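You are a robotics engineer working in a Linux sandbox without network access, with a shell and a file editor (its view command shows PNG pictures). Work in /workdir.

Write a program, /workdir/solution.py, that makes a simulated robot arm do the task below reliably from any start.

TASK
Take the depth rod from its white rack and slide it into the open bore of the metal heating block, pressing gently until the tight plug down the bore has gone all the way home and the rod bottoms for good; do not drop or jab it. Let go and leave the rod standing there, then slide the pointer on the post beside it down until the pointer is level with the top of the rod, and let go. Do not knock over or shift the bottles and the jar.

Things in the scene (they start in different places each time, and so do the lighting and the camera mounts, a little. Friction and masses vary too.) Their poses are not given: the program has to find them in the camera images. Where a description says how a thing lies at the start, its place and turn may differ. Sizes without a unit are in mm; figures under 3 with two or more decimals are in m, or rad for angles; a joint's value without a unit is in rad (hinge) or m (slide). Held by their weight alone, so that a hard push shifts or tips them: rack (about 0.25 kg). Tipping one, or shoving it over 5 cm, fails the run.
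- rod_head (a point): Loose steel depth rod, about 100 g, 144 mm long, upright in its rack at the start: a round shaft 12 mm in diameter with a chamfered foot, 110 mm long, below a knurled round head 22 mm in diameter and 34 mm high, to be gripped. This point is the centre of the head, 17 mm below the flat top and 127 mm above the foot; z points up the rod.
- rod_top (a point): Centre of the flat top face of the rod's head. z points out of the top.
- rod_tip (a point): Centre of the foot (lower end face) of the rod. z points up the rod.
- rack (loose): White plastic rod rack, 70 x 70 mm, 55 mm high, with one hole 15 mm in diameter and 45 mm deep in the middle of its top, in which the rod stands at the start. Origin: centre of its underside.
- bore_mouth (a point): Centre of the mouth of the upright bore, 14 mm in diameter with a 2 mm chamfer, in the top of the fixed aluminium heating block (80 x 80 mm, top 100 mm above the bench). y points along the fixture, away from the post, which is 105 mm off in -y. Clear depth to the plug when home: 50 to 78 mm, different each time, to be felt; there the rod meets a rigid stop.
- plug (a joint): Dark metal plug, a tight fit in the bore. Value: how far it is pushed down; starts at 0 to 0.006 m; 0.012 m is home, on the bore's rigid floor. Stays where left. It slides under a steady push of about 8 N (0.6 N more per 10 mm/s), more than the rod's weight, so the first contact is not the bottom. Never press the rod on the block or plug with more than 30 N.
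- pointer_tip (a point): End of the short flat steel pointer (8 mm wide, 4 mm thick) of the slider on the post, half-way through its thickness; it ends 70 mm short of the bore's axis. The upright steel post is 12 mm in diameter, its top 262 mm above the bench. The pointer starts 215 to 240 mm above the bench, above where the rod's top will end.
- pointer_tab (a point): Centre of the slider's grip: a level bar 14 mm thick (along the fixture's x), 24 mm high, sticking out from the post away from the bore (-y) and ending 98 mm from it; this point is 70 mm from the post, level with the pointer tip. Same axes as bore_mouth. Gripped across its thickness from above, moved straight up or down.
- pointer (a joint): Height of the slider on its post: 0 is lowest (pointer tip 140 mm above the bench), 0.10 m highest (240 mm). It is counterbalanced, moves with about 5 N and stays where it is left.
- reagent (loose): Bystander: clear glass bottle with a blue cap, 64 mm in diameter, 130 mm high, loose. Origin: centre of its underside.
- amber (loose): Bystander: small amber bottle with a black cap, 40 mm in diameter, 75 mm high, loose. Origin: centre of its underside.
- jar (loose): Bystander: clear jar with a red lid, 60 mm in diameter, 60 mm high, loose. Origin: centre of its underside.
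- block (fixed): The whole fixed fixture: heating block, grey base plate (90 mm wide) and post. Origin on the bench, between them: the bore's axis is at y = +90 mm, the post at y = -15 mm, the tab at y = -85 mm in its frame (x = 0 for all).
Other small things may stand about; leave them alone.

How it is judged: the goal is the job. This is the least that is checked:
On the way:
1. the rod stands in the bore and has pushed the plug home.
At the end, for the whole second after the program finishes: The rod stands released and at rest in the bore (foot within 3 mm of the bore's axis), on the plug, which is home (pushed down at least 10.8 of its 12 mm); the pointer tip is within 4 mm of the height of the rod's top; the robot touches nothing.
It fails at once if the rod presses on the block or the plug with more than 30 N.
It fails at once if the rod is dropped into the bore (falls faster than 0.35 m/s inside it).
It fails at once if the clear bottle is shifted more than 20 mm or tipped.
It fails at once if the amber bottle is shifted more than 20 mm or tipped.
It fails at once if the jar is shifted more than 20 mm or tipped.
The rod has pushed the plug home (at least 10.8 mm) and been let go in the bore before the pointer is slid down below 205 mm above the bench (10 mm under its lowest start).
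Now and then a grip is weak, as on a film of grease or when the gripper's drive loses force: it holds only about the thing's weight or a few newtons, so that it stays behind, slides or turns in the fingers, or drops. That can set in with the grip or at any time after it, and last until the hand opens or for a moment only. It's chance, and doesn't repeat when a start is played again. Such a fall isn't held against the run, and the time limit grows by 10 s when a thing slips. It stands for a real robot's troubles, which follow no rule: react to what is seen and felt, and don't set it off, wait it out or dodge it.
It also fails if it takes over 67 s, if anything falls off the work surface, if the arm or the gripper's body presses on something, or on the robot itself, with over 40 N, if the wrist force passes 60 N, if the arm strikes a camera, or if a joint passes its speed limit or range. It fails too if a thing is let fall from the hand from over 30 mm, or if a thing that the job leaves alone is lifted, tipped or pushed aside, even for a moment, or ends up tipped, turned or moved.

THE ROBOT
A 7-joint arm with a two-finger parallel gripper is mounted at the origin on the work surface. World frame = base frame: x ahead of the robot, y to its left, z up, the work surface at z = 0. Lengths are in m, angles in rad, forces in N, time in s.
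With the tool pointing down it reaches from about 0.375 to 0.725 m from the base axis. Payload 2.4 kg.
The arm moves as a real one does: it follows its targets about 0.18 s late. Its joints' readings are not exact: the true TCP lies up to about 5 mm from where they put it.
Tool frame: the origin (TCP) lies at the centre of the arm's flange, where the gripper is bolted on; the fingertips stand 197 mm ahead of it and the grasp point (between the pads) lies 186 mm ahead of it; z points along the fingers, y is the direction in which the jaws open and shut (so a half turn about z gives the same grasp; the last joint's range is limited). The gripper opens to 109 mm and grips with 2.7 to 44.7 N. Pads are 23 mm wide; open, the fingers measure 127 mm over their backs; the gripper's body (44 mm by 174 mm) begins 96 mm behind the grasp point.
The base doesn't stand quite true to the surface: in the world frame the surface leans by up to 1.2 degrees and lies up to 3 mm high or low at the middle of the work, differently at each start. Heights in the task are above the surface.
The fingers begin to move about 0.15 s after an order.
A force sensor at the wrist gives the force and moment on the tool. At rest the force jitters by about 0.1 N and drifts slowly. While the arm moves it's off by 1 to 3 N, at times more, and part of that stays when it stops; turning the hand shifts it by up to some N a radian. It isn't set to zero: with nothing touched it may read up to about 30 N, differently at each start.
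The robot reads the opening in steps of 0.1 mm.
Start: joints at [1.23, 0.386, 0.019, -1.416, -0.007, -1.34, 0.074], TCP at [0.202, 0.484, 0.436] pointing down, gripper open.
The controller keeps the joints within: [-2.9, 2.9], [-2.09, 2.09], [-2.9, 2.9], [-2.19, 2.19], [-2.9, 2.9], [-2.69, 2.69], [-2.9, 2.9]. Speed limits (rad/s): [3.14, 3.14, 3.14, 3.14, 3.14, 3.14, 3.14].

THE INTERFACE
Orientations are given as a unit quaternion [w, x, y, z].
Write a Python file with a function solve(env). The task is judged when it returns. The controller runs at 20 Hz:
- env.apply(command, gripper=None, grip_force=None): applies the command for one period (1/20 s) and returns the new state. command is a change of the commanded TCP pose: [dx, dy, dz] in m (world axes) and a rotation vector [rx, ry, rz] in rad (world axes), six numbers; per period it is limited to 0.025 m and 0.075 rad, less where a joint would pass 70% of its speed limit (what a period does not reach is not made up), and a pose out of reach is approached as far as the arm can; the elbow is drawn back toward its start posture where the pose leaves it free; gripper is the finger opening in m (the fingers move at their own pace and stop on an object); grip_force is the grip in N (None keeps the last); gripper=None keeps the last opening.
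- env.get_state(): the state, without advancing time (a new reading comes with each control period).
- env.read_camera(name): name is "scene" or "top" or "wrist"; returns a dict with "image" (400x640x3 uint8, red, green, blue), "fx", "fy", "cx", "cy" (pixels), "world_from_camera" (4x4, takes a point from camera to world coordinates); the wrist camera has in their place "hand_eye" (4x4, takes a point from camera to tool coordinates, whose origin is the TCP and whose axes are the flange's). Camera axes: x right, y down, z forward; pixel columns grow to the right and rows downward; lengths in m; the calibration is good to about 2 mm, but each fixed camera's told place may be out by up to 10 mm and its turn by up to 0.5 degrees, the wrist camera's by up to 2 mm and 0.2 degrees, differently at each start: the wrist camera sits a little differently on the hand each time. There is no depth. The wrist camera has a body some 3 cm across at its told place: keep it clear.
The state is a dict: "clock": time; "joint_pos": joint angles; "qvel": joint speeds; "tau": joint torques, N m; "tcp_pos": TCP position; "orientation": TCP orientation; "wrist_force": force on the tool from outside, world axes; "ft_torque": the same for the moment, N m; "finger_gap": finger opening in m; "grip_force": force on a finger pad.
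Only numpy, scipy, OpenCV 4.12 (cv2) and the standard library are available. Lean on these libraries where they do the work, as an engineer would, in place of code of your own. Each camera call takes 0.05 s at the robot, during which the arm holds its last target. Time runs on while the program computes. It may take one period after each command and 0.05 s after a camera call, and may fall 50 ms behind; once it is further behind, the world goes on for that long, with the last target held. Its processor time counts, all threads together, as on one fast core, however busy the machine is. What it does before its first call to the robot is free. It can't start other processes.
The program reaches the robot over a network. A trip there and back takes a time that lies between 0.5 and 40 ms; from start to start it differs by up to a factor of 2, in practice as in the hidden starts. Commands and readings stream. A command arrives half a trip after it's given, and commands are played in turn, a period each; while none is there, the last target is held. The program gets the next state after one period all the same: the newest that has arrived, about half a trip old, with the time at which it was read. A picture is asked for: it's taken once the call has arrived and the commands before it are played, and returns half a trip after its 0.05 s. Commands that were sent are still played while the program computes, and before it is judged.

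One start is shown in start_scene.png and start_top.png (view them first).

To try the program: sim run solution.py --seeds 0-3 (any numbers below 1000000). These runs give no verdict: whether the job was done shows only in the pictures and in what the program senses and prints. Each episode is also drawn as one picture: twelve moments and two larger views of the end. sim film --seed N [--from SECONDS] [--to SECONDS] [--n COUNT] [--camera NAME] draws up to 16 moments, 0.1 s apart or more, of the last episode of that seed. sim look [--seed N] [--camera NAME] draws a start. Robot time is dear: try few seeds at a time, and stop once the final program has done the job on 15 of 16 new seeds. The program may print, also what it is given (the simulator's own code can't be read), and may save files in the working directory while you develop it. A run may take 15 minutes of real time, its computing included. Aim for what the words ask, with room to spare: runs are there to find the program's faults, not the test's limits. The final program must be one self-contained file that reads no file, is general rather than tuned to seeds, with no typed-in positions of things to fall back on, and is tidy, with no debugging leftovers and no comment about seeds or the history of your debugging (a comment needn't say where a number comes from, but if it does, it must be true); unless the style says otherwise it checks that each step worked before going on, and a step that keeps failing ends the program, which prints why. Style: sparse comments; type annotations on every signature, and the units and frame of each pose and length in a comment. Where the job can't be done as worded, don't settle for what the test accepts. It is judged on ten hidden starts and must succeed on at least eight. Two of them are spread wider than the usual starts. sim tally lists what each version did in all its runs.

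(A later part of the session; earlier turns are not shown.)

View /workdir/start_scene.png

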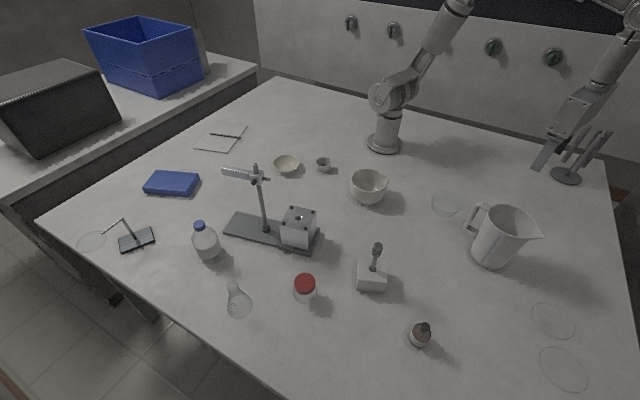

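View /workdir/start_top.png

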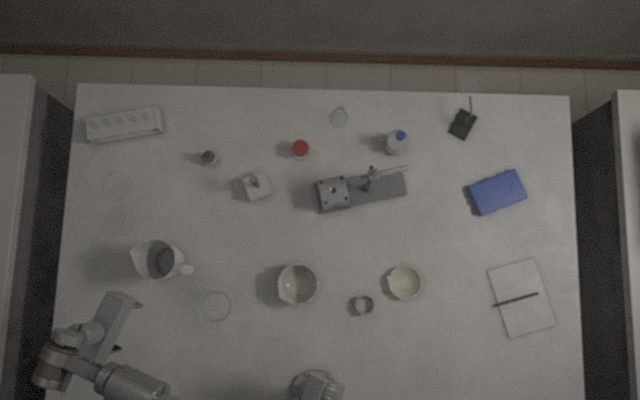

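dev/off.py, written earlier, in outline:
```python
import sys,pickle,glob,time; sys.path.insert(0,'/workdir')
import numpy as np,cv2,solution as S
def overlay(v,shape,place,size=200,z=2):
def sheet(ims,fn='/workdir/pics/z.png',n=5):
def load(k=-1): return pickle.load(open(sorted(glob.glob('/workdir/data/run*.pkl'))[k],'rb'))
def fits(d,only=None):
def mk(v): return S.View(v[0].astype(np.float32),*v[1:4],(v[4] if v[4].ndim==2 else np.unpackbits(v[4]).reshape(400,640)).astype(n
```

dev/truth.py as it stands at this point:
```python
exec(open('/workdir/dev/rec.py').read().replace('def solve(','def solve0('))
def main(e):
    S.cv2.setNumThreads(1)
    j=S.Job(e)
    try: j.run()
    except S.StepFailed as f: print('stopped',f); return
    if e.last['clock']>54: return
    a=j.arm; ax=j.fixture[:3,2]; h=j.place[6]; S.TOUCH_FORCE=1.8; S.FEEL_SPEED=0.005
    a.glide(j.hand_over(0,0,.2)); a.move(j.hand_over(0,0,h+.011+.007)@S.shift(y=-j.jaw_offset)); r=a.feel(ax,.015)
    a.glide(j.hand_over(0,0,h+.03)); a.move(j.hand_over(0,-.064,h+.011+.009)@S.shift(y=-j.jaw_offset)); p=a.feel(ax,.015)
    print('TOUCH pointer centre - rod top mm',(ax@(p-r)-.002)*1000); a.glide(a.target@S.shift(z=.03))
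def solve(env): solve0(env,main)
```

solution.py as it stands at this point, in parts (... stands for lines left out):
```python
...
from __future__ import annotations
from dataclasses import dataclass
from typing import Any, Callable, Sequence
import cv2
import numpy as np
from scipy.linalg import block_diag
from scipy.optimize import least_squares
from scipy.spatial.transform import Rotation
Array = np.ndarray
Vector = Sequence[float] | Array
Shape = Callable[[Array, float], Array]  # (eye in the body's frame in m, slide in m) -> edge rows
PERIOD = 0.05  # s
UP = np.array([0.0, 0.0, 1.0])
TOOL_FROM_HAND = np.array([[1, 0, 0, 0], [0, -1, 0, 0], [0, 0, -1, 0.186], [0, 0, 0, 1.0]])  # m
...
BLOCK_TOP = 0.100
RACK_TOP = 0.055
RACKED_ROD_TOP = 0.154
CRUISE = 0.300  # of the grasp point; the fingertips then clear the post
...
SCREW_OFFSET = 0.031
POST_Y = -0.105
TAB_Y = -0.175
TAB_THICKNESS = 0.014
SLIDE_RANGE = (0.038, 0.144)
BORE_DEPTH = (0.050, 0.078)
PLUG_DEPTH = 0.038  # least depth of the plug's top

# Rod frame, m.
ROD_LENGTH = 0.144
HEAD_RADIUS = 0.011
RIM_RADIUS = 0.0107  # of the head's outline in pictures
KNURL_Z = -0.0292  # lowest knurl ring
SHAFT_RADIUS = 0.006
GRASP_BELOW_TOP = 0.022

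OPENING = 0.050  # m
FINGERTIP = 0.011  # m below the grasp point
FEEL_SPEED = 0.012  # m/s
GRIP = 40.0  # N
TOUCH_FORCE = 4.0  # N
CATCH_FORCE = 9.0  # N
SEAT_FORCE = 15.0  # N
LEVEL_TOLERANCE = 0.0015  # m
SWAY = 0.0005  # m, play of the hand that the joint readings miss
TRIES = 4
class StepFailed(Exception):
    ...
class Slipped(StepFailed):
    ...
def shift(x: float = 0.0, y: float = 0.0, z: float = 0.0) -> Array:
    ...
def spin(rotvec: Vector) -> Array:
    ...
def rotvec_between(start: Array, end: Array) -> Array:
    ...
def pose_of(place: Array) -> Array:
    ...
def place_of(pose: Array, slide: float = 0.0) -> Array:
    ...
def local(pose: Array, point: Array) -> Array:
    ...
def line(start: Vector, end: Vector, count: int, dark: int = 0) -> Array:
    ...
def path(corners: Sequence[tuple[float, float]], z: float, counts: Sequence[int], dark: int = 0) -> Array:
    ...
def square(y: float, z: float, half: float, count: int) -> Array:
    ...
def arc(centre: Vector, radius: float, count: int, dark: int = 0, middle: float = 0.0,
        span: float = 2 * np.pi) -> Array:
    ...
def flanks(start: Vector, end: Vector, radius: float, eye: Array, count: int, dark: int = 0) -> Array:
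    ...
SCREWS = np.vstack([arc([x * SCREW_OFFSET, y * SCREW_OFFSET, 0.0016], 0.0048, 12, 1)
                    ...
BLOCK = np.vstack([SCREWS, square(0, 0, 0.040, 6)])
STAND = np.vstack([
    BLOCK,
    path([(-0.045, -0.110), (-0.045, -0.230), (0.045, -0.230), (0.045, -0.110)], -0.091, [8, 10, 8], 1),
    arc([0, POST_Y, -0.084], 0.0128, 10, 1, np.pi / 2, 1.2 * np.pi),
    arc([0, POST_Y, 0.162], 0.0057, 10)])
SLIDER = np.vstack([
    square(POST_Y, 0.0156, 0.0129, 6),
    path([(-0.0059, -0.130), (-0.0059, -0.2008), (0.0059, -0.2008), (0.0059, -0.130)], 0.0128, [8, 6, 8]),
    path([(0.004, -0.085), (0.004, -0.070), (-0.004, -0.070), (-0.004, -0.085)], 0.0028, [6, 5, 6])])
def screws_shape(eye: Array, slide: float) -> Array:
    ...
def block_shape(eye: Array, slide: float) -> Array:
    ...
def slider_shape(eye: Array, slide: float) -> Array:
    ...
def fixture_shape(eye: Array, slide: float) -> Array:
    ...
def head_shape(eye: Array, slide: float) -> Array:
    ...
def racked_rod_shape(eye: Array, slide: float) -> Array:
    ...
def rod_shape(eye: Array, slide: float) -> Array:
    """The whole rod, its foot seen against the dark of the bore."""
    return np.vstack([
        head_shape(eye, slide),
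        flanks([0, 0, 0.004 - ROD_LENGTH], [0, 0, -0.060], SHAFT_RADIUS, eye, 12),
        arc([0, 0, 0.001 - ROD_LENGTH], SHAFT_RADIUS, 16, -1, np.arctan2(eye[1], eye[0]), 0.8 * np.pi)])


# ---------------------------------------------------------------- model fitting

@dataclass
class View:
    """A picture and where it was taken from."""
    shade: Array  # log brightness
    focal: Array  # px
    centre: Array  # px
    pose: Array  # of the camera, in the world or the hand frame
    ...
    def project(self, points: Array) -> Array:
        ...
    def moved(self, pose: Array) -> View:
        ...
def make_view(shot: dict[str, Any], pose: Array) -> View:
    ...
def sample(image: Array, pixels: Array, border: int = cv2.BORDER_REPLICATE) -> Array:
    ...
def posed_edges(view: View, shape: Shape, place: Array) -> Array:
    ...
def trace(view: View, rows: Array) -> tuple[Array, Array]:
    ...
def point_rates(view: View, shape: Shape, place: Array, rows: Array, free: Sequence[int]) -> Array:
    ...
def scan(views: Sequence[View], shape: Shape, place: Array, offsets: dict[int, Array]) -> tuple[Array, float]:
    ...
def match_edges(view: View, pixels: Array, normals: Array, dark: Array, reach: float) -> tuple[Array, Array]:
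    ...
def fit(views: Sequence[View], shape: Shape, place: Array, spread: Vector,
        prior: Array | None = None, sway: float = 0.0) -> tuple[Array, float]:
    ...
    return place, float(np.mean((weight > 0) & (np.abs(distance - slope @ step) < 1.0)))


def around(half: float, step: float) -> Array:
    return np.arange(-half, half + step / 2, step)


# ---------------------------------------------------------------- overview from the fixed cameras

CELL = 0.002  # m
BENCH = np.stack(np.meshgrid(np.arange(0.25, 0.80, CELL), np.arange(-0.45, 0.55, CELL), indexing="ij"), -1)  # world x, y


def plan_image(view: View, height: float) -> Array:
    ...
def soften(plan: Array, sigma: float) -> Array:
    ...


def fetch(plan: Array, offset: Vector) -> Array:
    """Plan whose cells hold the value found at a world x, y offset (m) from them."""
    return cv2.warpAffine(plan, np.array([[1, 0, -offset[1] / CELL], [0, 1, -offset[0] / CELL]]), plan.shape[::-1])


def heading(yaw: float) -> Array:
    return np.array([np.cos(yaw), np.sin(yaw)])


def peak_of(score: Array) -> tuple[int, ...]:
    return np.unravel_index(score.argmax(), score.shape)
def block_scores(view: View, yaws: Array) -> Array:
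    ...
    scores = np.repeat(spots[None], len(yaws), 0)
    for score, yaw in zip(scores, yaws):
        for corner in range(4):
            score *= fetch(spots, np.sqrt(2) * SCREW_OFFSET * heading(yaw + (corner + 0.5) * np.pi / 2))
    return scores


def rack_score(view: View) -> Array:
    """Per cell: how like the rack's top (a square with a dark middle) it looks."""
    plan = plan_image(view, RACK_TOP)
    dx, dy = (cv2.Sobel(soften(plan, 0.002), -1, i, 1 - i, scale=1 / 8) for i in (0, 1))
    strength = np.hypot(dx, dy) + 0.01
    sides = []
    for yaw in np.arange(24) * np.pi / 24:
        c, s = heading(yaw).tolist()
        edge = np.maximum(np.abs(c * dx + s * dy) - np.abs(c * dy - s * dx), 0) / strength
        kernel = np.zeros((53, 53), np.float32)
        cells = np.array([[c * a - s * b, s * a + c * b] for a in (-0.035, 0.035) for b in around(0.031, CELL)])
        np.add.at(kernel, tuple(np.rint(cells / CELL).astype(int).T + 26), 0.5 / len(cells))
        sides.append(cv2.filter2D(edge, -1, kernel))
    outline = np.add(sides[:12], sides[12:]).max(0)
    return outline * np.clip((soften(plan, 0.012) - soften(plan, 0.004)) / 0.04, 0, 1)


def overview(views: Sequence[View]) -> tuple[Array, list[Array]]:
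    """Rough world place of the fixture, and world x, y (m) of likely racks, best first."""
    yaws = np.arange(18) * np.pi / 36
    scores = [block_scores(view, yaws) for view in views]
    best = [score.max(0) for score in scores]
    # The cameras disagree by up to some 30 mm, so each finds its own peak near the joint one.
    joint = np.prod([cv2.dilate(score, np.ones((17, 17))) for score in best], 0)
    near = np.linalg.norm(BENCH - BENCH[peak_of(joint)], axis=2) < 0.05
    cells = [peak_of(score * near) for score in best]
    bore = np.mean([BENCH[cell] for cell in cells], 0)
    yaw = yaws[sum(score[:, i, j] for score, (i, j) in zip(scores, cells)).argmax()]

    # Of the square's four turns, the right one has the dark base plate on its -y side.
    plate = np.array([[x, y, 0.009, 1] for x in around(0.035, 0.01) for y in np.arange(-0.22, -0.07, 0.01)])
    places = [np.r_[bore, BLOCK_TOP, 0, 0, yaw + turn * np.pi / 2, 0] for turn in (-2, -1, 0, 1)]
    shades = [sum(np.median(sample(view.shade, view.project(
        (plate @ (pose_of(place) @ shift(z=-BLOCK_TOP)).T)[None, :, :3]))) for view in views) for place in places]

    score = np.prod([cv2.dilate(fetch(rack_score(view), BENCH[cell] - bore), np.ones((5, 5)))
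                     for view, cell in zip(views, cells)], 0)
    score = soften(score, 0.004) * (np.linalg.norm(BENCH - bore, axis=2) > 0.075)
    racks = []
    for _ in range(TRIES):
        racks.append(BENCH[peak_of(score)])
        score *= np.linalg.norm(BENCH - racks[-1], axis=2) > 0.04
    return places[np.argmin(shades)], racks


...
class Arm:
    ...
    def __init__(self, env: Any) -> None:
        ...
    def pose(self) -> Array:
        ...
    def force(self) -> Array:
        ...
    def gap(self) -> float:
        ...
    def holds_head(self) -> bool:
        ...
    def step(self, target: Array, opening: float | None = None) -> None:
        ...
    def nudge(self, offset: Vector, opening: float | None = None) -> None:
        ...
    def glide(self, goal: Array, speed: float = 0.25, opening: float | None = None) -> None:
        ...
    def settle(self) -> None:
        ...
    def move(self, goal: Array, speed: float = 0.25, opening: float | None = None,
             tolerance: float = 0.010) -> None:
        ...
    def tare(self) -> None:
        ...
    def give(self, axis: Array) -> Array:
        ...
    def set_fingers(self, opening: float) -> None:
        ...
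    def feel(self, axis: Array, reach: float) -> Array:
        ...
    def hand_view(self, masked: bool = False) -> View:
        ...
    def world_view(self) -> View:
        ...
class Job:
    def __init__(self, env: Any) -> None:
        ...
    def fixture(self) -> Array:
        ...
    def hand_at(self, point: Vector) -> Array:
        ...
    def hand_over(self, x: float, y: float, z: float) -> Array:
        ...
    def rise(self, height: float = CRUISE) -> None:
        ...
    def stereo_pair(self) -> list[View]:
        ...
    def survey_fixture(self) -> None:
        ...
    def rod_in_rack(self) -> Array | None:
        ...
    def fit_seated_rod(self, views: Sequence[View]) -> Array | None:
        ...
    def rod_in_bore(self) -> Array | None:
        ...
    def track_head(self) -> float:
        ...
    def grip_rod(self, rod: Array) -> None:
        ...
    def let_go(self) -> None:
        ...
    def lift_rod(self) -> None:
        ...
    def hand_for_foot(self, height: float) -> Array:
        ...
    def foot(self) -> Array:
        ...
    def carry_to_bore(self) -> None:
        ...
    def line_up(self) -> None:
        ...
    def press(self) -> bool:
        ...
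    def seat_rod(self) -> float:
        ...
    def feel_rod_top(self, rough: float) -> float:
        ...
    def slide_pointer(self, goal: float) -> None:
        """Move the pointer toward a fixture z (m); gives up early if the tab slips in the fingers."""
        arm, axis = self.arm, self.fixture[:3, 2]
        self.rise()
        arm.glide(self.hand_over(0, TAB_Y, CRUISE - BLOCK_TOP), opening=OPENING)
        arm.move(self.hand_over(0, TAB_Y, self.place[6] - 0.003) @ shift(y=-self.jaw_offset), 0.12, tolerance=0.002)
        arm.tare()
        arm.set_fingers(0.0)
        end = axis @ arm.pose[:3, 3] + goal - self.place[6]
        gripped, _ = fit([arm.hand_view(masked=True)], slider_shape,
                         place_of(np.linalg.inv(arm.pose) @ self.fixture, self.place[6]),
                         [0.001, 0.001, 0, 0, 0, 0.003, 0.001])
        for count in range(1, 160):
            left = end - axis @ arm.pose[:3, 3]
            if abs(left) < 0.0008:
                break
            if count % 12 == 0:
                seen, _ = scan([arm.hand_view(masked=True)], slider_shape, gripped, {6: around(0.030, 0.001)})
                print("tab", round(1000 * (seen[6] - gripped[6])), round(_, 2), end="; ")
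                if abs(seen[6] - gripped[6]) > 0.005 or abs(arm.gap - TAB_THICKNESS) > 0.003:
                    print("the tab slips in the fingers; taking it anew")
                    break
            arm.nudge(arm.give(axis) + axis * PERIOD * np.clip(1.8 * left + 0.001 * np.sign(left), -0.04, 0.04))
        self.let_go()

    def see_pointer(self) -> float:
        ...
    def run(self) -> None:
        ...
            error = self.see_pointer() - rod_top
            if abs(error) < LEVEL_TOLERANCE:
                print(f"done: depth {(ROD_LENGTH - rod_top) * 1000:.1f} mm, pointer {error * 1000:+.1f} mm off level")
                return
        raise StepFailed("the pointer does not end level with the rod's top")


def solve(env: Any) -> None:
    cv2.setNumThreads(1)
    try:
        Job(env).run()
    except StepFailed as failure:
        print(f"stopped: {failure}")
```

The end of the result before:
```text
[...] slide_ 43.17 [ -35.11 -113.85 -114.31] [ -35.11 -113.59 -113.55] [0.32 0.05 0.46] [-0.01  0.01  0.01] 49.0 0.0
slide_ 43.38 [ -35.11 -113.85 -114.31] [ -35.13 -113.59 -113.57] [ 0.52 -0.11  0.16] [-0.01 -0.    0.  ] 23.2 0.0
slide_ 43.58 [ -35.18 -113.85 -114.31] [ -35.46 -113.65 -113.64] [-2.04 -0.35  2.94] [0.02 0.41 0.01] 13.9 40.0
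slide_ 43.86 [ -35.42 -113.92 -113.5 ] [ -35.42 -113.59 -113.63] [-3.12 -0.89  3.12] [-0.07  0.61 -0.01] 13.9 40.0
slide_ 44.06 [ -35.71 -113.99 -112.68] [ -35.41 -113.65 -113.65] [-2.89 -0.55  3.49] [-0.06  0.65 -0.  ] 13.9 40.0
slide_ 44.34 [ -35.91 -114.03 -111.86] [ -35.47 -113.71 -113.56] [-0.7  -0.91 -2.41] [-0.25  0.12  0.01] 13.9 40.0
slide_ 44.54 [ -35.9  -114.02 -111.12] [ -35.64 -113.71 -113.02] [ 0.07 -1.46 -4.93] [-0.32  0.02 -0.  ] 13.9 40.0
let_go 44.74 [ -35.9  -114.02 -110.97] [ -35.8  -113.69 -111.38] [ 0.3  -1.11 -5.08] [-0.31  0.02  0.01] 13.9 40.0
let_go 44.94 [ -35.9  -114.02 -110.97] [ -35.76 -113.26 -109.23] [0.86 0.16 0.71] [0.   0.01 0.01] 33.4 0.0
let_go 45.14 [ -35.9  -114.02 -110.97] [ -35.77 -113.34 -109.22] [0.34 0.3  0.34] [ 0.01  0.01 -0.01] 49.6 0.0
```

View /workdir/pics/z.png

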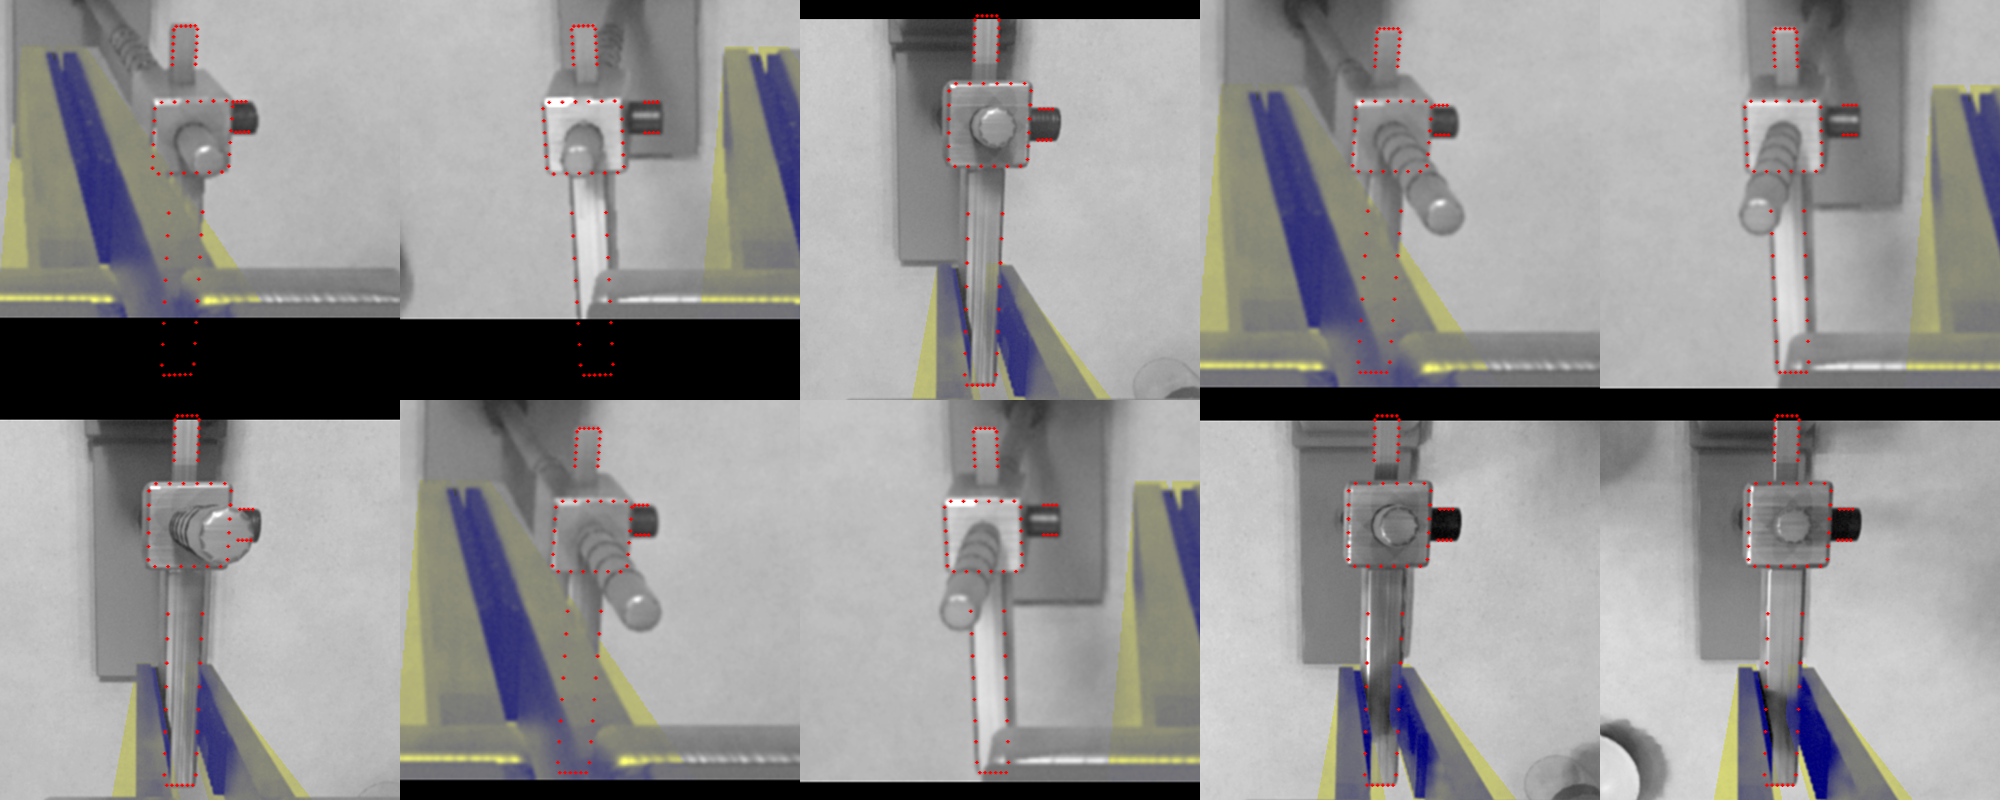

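```bash
cd /workdir; python3 - <<'E'
s=open('solution.py').read()
a='''-0.04, 0.04))
        self.let_go()
'''
assert a in s
s=s.replace(a,'''-0.04, 0.04))
        arm.nudge(axis * (axis @ (arm.pose - arm.target)[:3, 3]))  # the target leads the hand
        self.let_go()
''').replace("abs(left) < 0.0008","abs(left) < 0.0006").replace("abs(seen[6] - gripped[6]) > 0.005","abs(seen[6] - gripped[6]) > 0.0065")
open('solution.py','w').write(s)
E
cat > dev/drop0.py <<'E'
exec(open('/workdir/dev/rec.py').read().replace('def solve(','def solve0('))
def main(e):
    S.cv2.setNumThreads(1)
    j=S.Job(e); a=j.arm; j.survey_fixture(); j.grip_rod(j.rod_in_rack()); a.carrying=False
    above=j.hand_for_foot(.045); a.glide(a.target@S.shift(z=above[2,3]-a.target[2,3]),.15)
    fr=np.random.default_rng(int(j.place[0]*1e6)).uniform(0.1,.9); print(fr)
    p0=a.target[:2,3].copy(); st=a.step
    def step(t,o=None):
        st(t,.03 if np.linalg.norm(t[:2,3]-p0)>fr*np.linalg.norm(above[:2,3]-p0) else None)
    a.step=step; a.move(above,.15); a.step=st
    for _ in range(20): a.step(a.target)
    j.rise(); m=j.hand_at([*(p0+above[:2,3])/2,.3]); a.move(m,opening=.109); e.read_camera('wrist'); e.read_camera('scene'); e.read_camera('top'); print(j.place,j.racks)
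def solve(env): solve0(env,main)
E
sim run dev/drop0.py --seeds 20-23 | grep -v -e match -e survey; cd dev; python3 -c "
from off import *
ims=[]
for f in sorted(glob.glob('../data/shots*'))[-4:]:
    ims+=[cv2.convertScaleAbs(c['image'][...,::-1],alpha=1.5) for n,c,s,p in pickle.load(open(f,'rb'))[-3:]]
sheet(ims,n=3)"
```

View /workdir/pics/z.png

```text
seed 20: ran (21.37 s, 0.65 s of it while the program computed)
  peaks (forces smoothed over 0.04 s; joint_speed as a share of its limit): {'wrist_N': 1.99, 'joint_speed': 0.4}
  printed:
    rack 0.5351638868485956 0.71875
    0.8126705830123057
    [ 0.6016 -0.0899  0.1    -0.0112 -0.0078  0.0122  0.1228] [array([0.5247, 0.2575])]
    /workdir/data/run1799219004282.pkl
seed 21: ran (19.06 s, 0.78 s of it while the program computed)
  peaks (forces smoothed over 0.04 s; joint_speed as a share of its limit): {'wrist_N': 1.72, 'joint_speed': 0.34}
  printed:
    rack 0.656951526072459 0.75
    0.3096553575172296
    [ 0.5373  0.0357  0.099  -0.0092  0.0202 -0.2917  0.1304] [array([0.5413, 0.2736])]
    /workdir/data/run1799219000304.pkl
seed 22: ran (22.27 s, 0.69 s of it while the program computed)
  peaks (forces smoothed over 0.04 s; joint_speed as a share of its limit): {'wrist_N': 1.73, 'joint_speed': 0.41}
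  printed:
    rack 0.6268962324657786 0.734375
    0.1796413429846501
    [ 0.592  -0.0639  0.0952 -0.0037  0.0107  0.1049  0.1282] [array([0.4121, 0.3503])]
    /workdir/data/run1799219002607.pkl
seed 23: ran (20.29 s, 0.89 s of it while the program computed)
  peaks (forces smoothed over 0.04 s; joint_speed as a share of its limit): {'wrist_N': 1.88, 'joint_speed': 0.35}
  printed:
    rack 0.530783927562182 0.828125
    0.5508018776402572
    [ 0.5216  0.0047  0.1012 -0.0116 -0.0029 -0.2763  0.1311] [array([0.6136, 0.2863])]
    /workdir/data/run1799219000937.pkl
seed 20 drawn, picture: /workdir/pics/film_38_20.png
seed 21 drawn, picture: /workdir/pics/film_38_21.png
seed 22 drawn, picture: /workdir/pics/film_38_22.png
seed 23 drawn, picture: /workdir/pics/film_38_23.png
4 run
```

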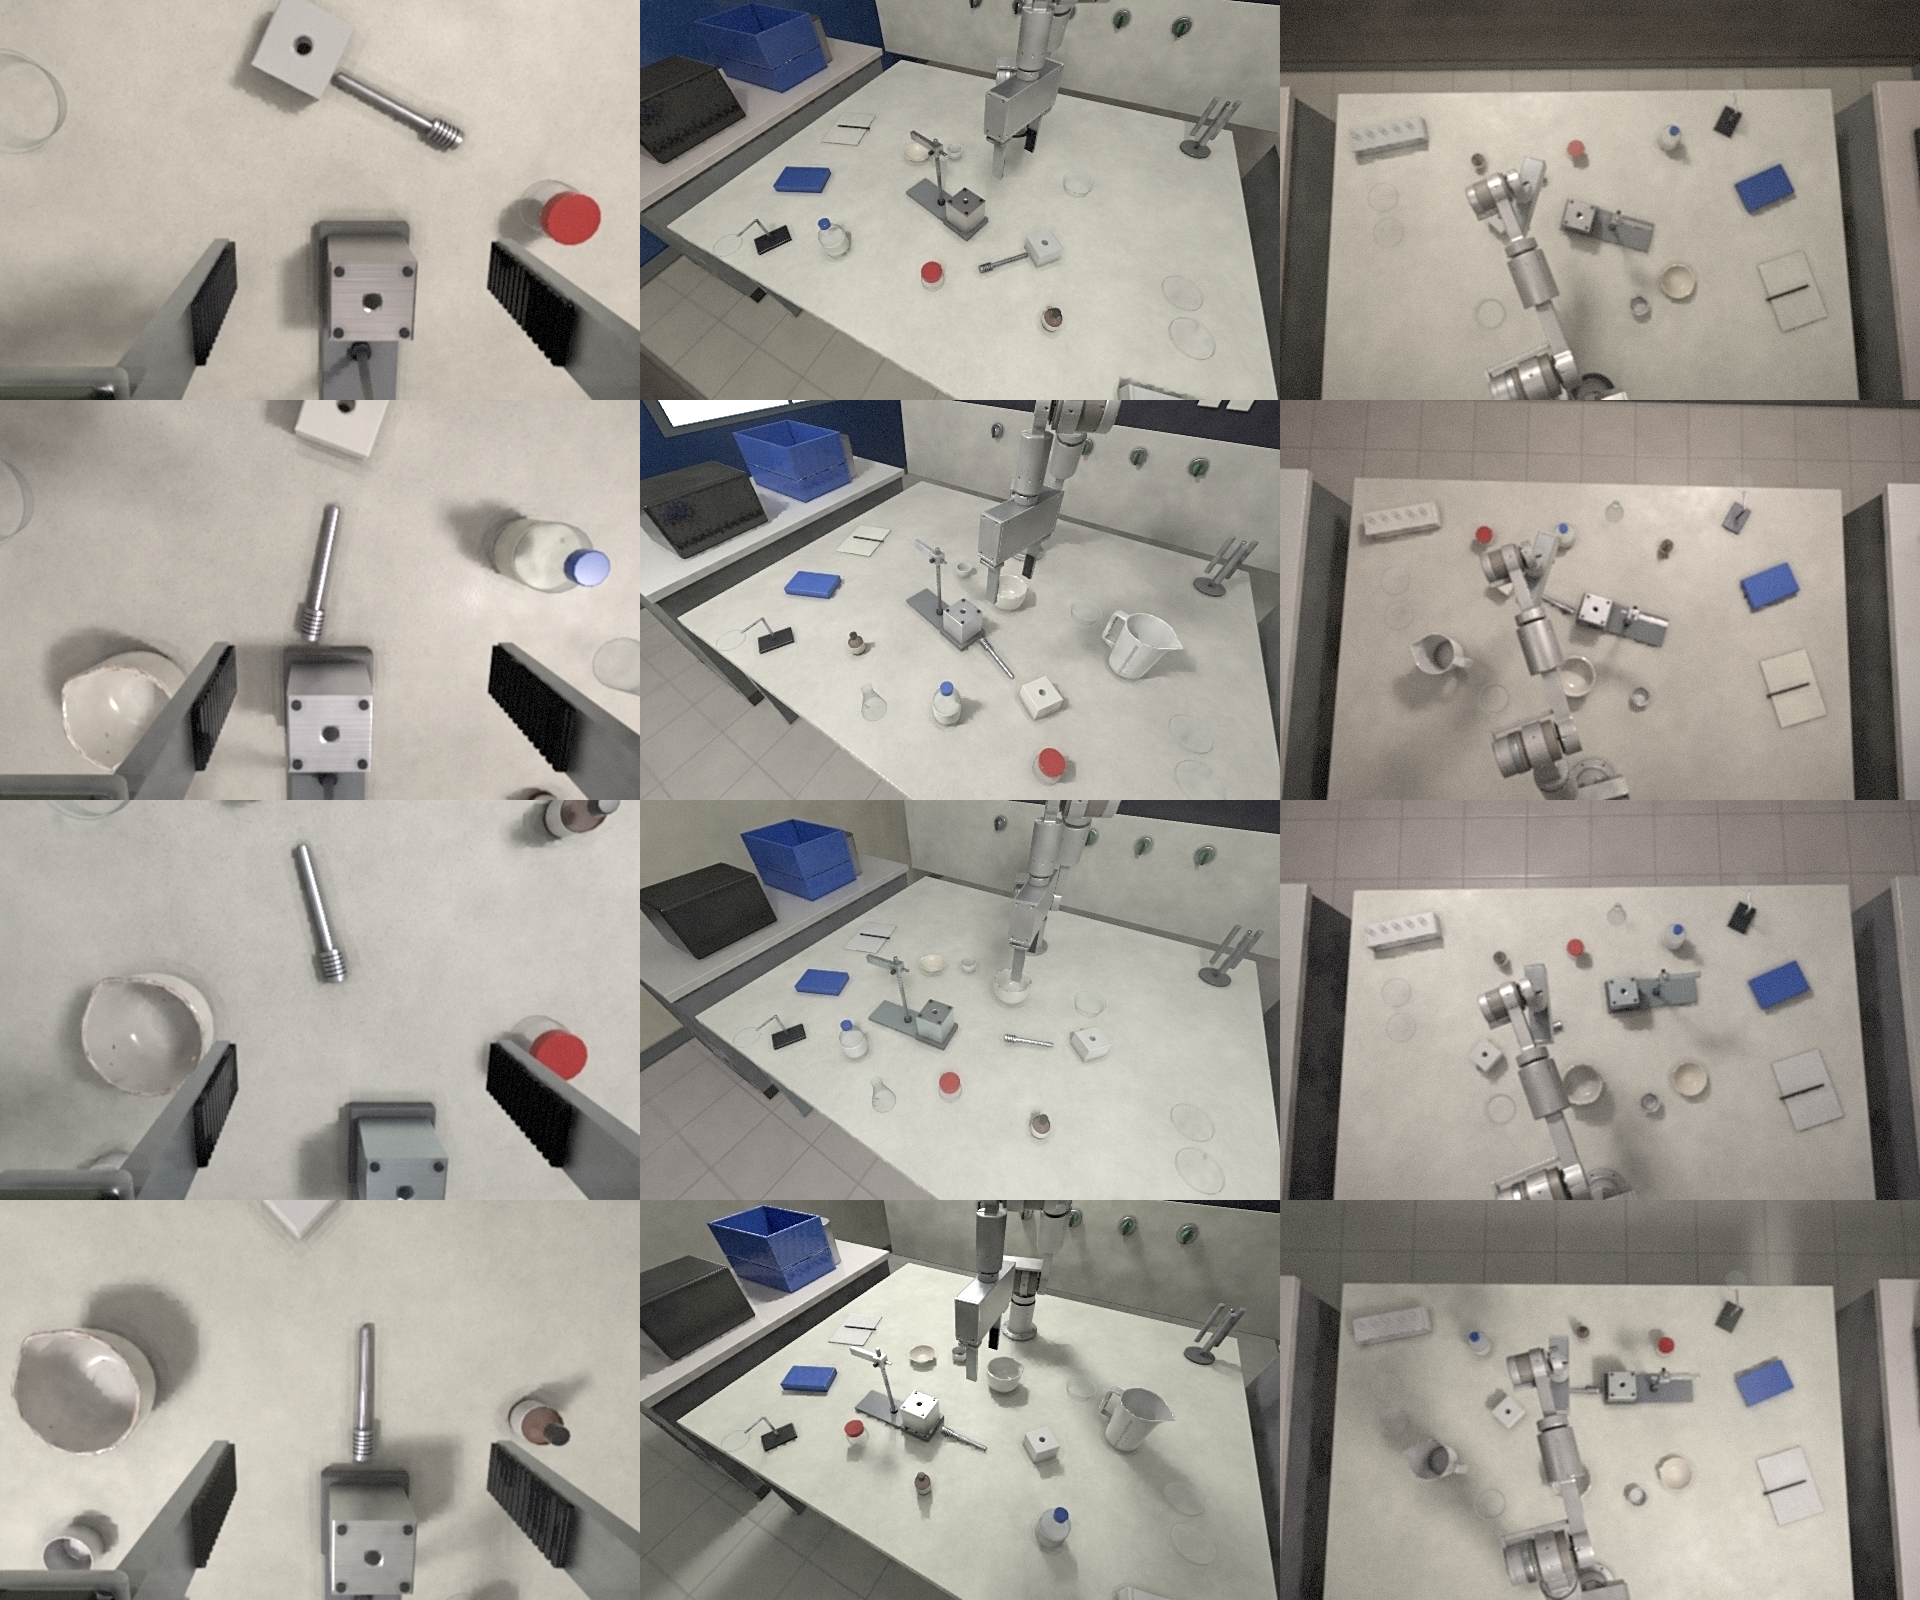

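```bash
cd /workdir; python3 - <<'E'
s=open('solution.py').read()
def R(a,b,n=1):
    global s
    assert a in s,a
    s=s.replace(a,b) if n==0 else s.replace(a,b,n)
R('''

# ---------------------------------------------------------------- model fitting''','''

def lying_rod_shape(eye: Array, slide: float) -> Array:
    """The rod on the bench: origin at the centre of its head, x toward its top, z up."""
    foot = [-HEAD_TO_FOOT, 0, SHAFT_RADIUS - HEAD_RADIUS]
    return np.vstack([
        flanks(foot, [-0.020, 0, -0.001], SHAFT_RADIUS, eye, 14),
        flanks([-0.015, 0, 0], [0.016, 0, 0], HEAD_RADIUS, eye, 6),
        line([0.017, -0.007, 0], [0.017, 0.007, 0], 8),
        line(np.add(foot, [0, 0.003, 0]), np.add(foot, [0, -0.003, 0]), 6)])


# ---------------------------------------------------------------- model fitting''')
R("HEAD_RADIUS = 0.011\n","HEAD_TO_FOOT = 0.127\nHEAD_RADIUS = 0.011\n")
R("overview from the fixed cameras","wide searches on a plan of the bench")
a=s.index('def rack_score');b=s.index('def overview')
s=s[:a]+'''def edges_across(plan: Array, yaws: Array, sigma: float) -> list[Array]:
    """Per yaw and cell: how clearly (0..1) an edge, softened by sigma (m), crosses that heading."""
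    dx, dy = (cv2.Sobel(soften(plan, sigma), -1, i, 1 - i, scale=1 / 8) for i in (0, 1))
    strength = np.hypot(dx, dy) + 0.01
    return [np.maximum(np.abs(c * dx + s * dy) - np.abs(c * dy - s * dx), 0) / strength
            for c, s in heading(yaws).T.tolist()]


def gather(plan: Array, yaw: float, along: Vector, across: Vector) -> Array:
    """Per cell: the plan's mean over a grid of offsets (m) along and across a heading."""
    offsets = np.array([a * heading(yaw) + b * heading(yaw + np.pi / 2) for a in along for b in across])
    cells = np.rint(offsets / CELL).astype(int)
    half = np.abs(cells).max()
    kernel = np.zeros((2 * half + 1, 2 * half + 1), np.float32)
    np.add.at(kernel, tuple(cells.T + half), 1 / len(cells))
    return cv2.filter2D(plan, -1, kernel)


def rack_score(view: View) -> Array:
    """Per cell: how like the rack's top (a square with a dark middle) it looks."""
    plan = plan_image(view, RACK_TOP)
    yaws = np.arange(24) * np.pi / 24
    sides = [gather(edge, yaw, (-0.035, 0.035), around(0.031, CELL))
             for yaw, edge in zip(yaws, edges_across(plan, yaws, 0.002))]
    outline = np.add(sides[:12], sides[12:]).max(0)
    return outline * np.clip((soften(plan, 0.012) - soften(plan, 0.004)) / 0.04, 0, 1)


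def lying_rod_guesses(view: View, height: float) -> list[Array]:
    """Likely world places of a rod that lies with its head's centre at a world height (m), best first."""
    plan = plan_image(view, height)
    seen = sample(view.clear, view.project(np.dstack([BENCH, np.full(plan.shape, height)])), cv2.BORDER_CONSTANT)
    yaws = np.arange(64) * np.pi / 32
    edges = [edge * seen for edge in edges_across(plan, yaws[:32], 0.0008)]
    scores = np.array([
        gather(edges[i % 32], yaw, around(0.012, CELL), around(0.006, CELL))  # knurl rings
        * gather(edges[(i + 16) % 32], yaw, np.arange(-0.120, -0.022, CELL), around(0.006, CELL))  # shaft
        for i, yaw in enumerate(yaws)])
    guesses = []
    for _ in range(TRIES):
        turn, *cell = peak_of(scores)
        guesses.append(np.r_[BENCH[*cell], height, 0, 0, yaws[turn], 0])
        scores *= np.linalg.norm(BENCH - BENCH[*cell], axis=2) > 0.03
    return guesses


def fit_lying_rod(view: View, guess: Array) -> Array | None:
    """World place of the lying rod, if the view shows it near a guessed one."""
    place, score = scan([view], lying_rod_shape, guess,
                        {0: around(0.010, 0.001), 1: around(0.010, 0.001), 5: around(0.10, 0.02)})
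    place, match = fit([view], lying_rod_shape, place, [0.005, 0.005, 0, 0, 0, 0.05, 0])
    print("lying", score, match)
    return place if score > 0.4 and match > 0.6 else None


'''+s[b:]
R("def heading(yaw: float)","def heading(yaw: float | Array)")
open('solution.py','w').write(s)
E
cd dev; cat > t5.py <<'E'
from off import *
from scipy.spatial.transform import Rotation as Ro
ims=[]
for f in sorted(glob.glob('../data/shots*'))[-4:]:
    n,c,s,p=pickle.load(open(f,'rb'))[-3]
    T=S.shift(*s['tcp_pos']); T[:3,:3]=Ro.from_quat(s['orientation'],scalar_first=True).as_matrix(); v=S.make_view(c,T@c['hand_eye'])
    t=time.process_time(); G=S.lying_rod_guesses(v,.011); print(time.process_time()-t)
    for g in G:
        p=S.fit_lying_rod(v,g); ims.append(overlay(v,S.lying_rod_shape,g if p is None else p))
sheet(ims,n=4)
E
OMP_NUM_THREADS=1 python3 t5.py
```

View /workdir/pics/z.png

```text
1.493267742
lying 0.5156618199449975 0.48148148148148145
lying 0.3009191012887111 0.46296296296296297
lying 0.34371484621362947 0.4444444444444444
lying 0.3715623712115599 0.46296296296296297
1.4443023309999998
lying 0.46941021627603974 0.7962962962962963
lying 0.32746946117401915 0.3148148148148148
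lying 0.4407589414598603 0.5370370370370371
lying 0.3648901296421021 0.4444444444444444
1.42999244
lying 0.4934400747011739 0.6666666666666666
lying 0.3198689480955411 0.4444444444444444
lying 0.3406940736154372 0.4074074074074074
lying 0.35241086469262256 0.5
1.468018903
lying 0.42429430984549615 0.3888888888888889
lying 0.2466247467589925 0.3333333333333333
lying 0.29546324727148765 0.4074074074074074
lying 0.41667765910788696 0.5
```

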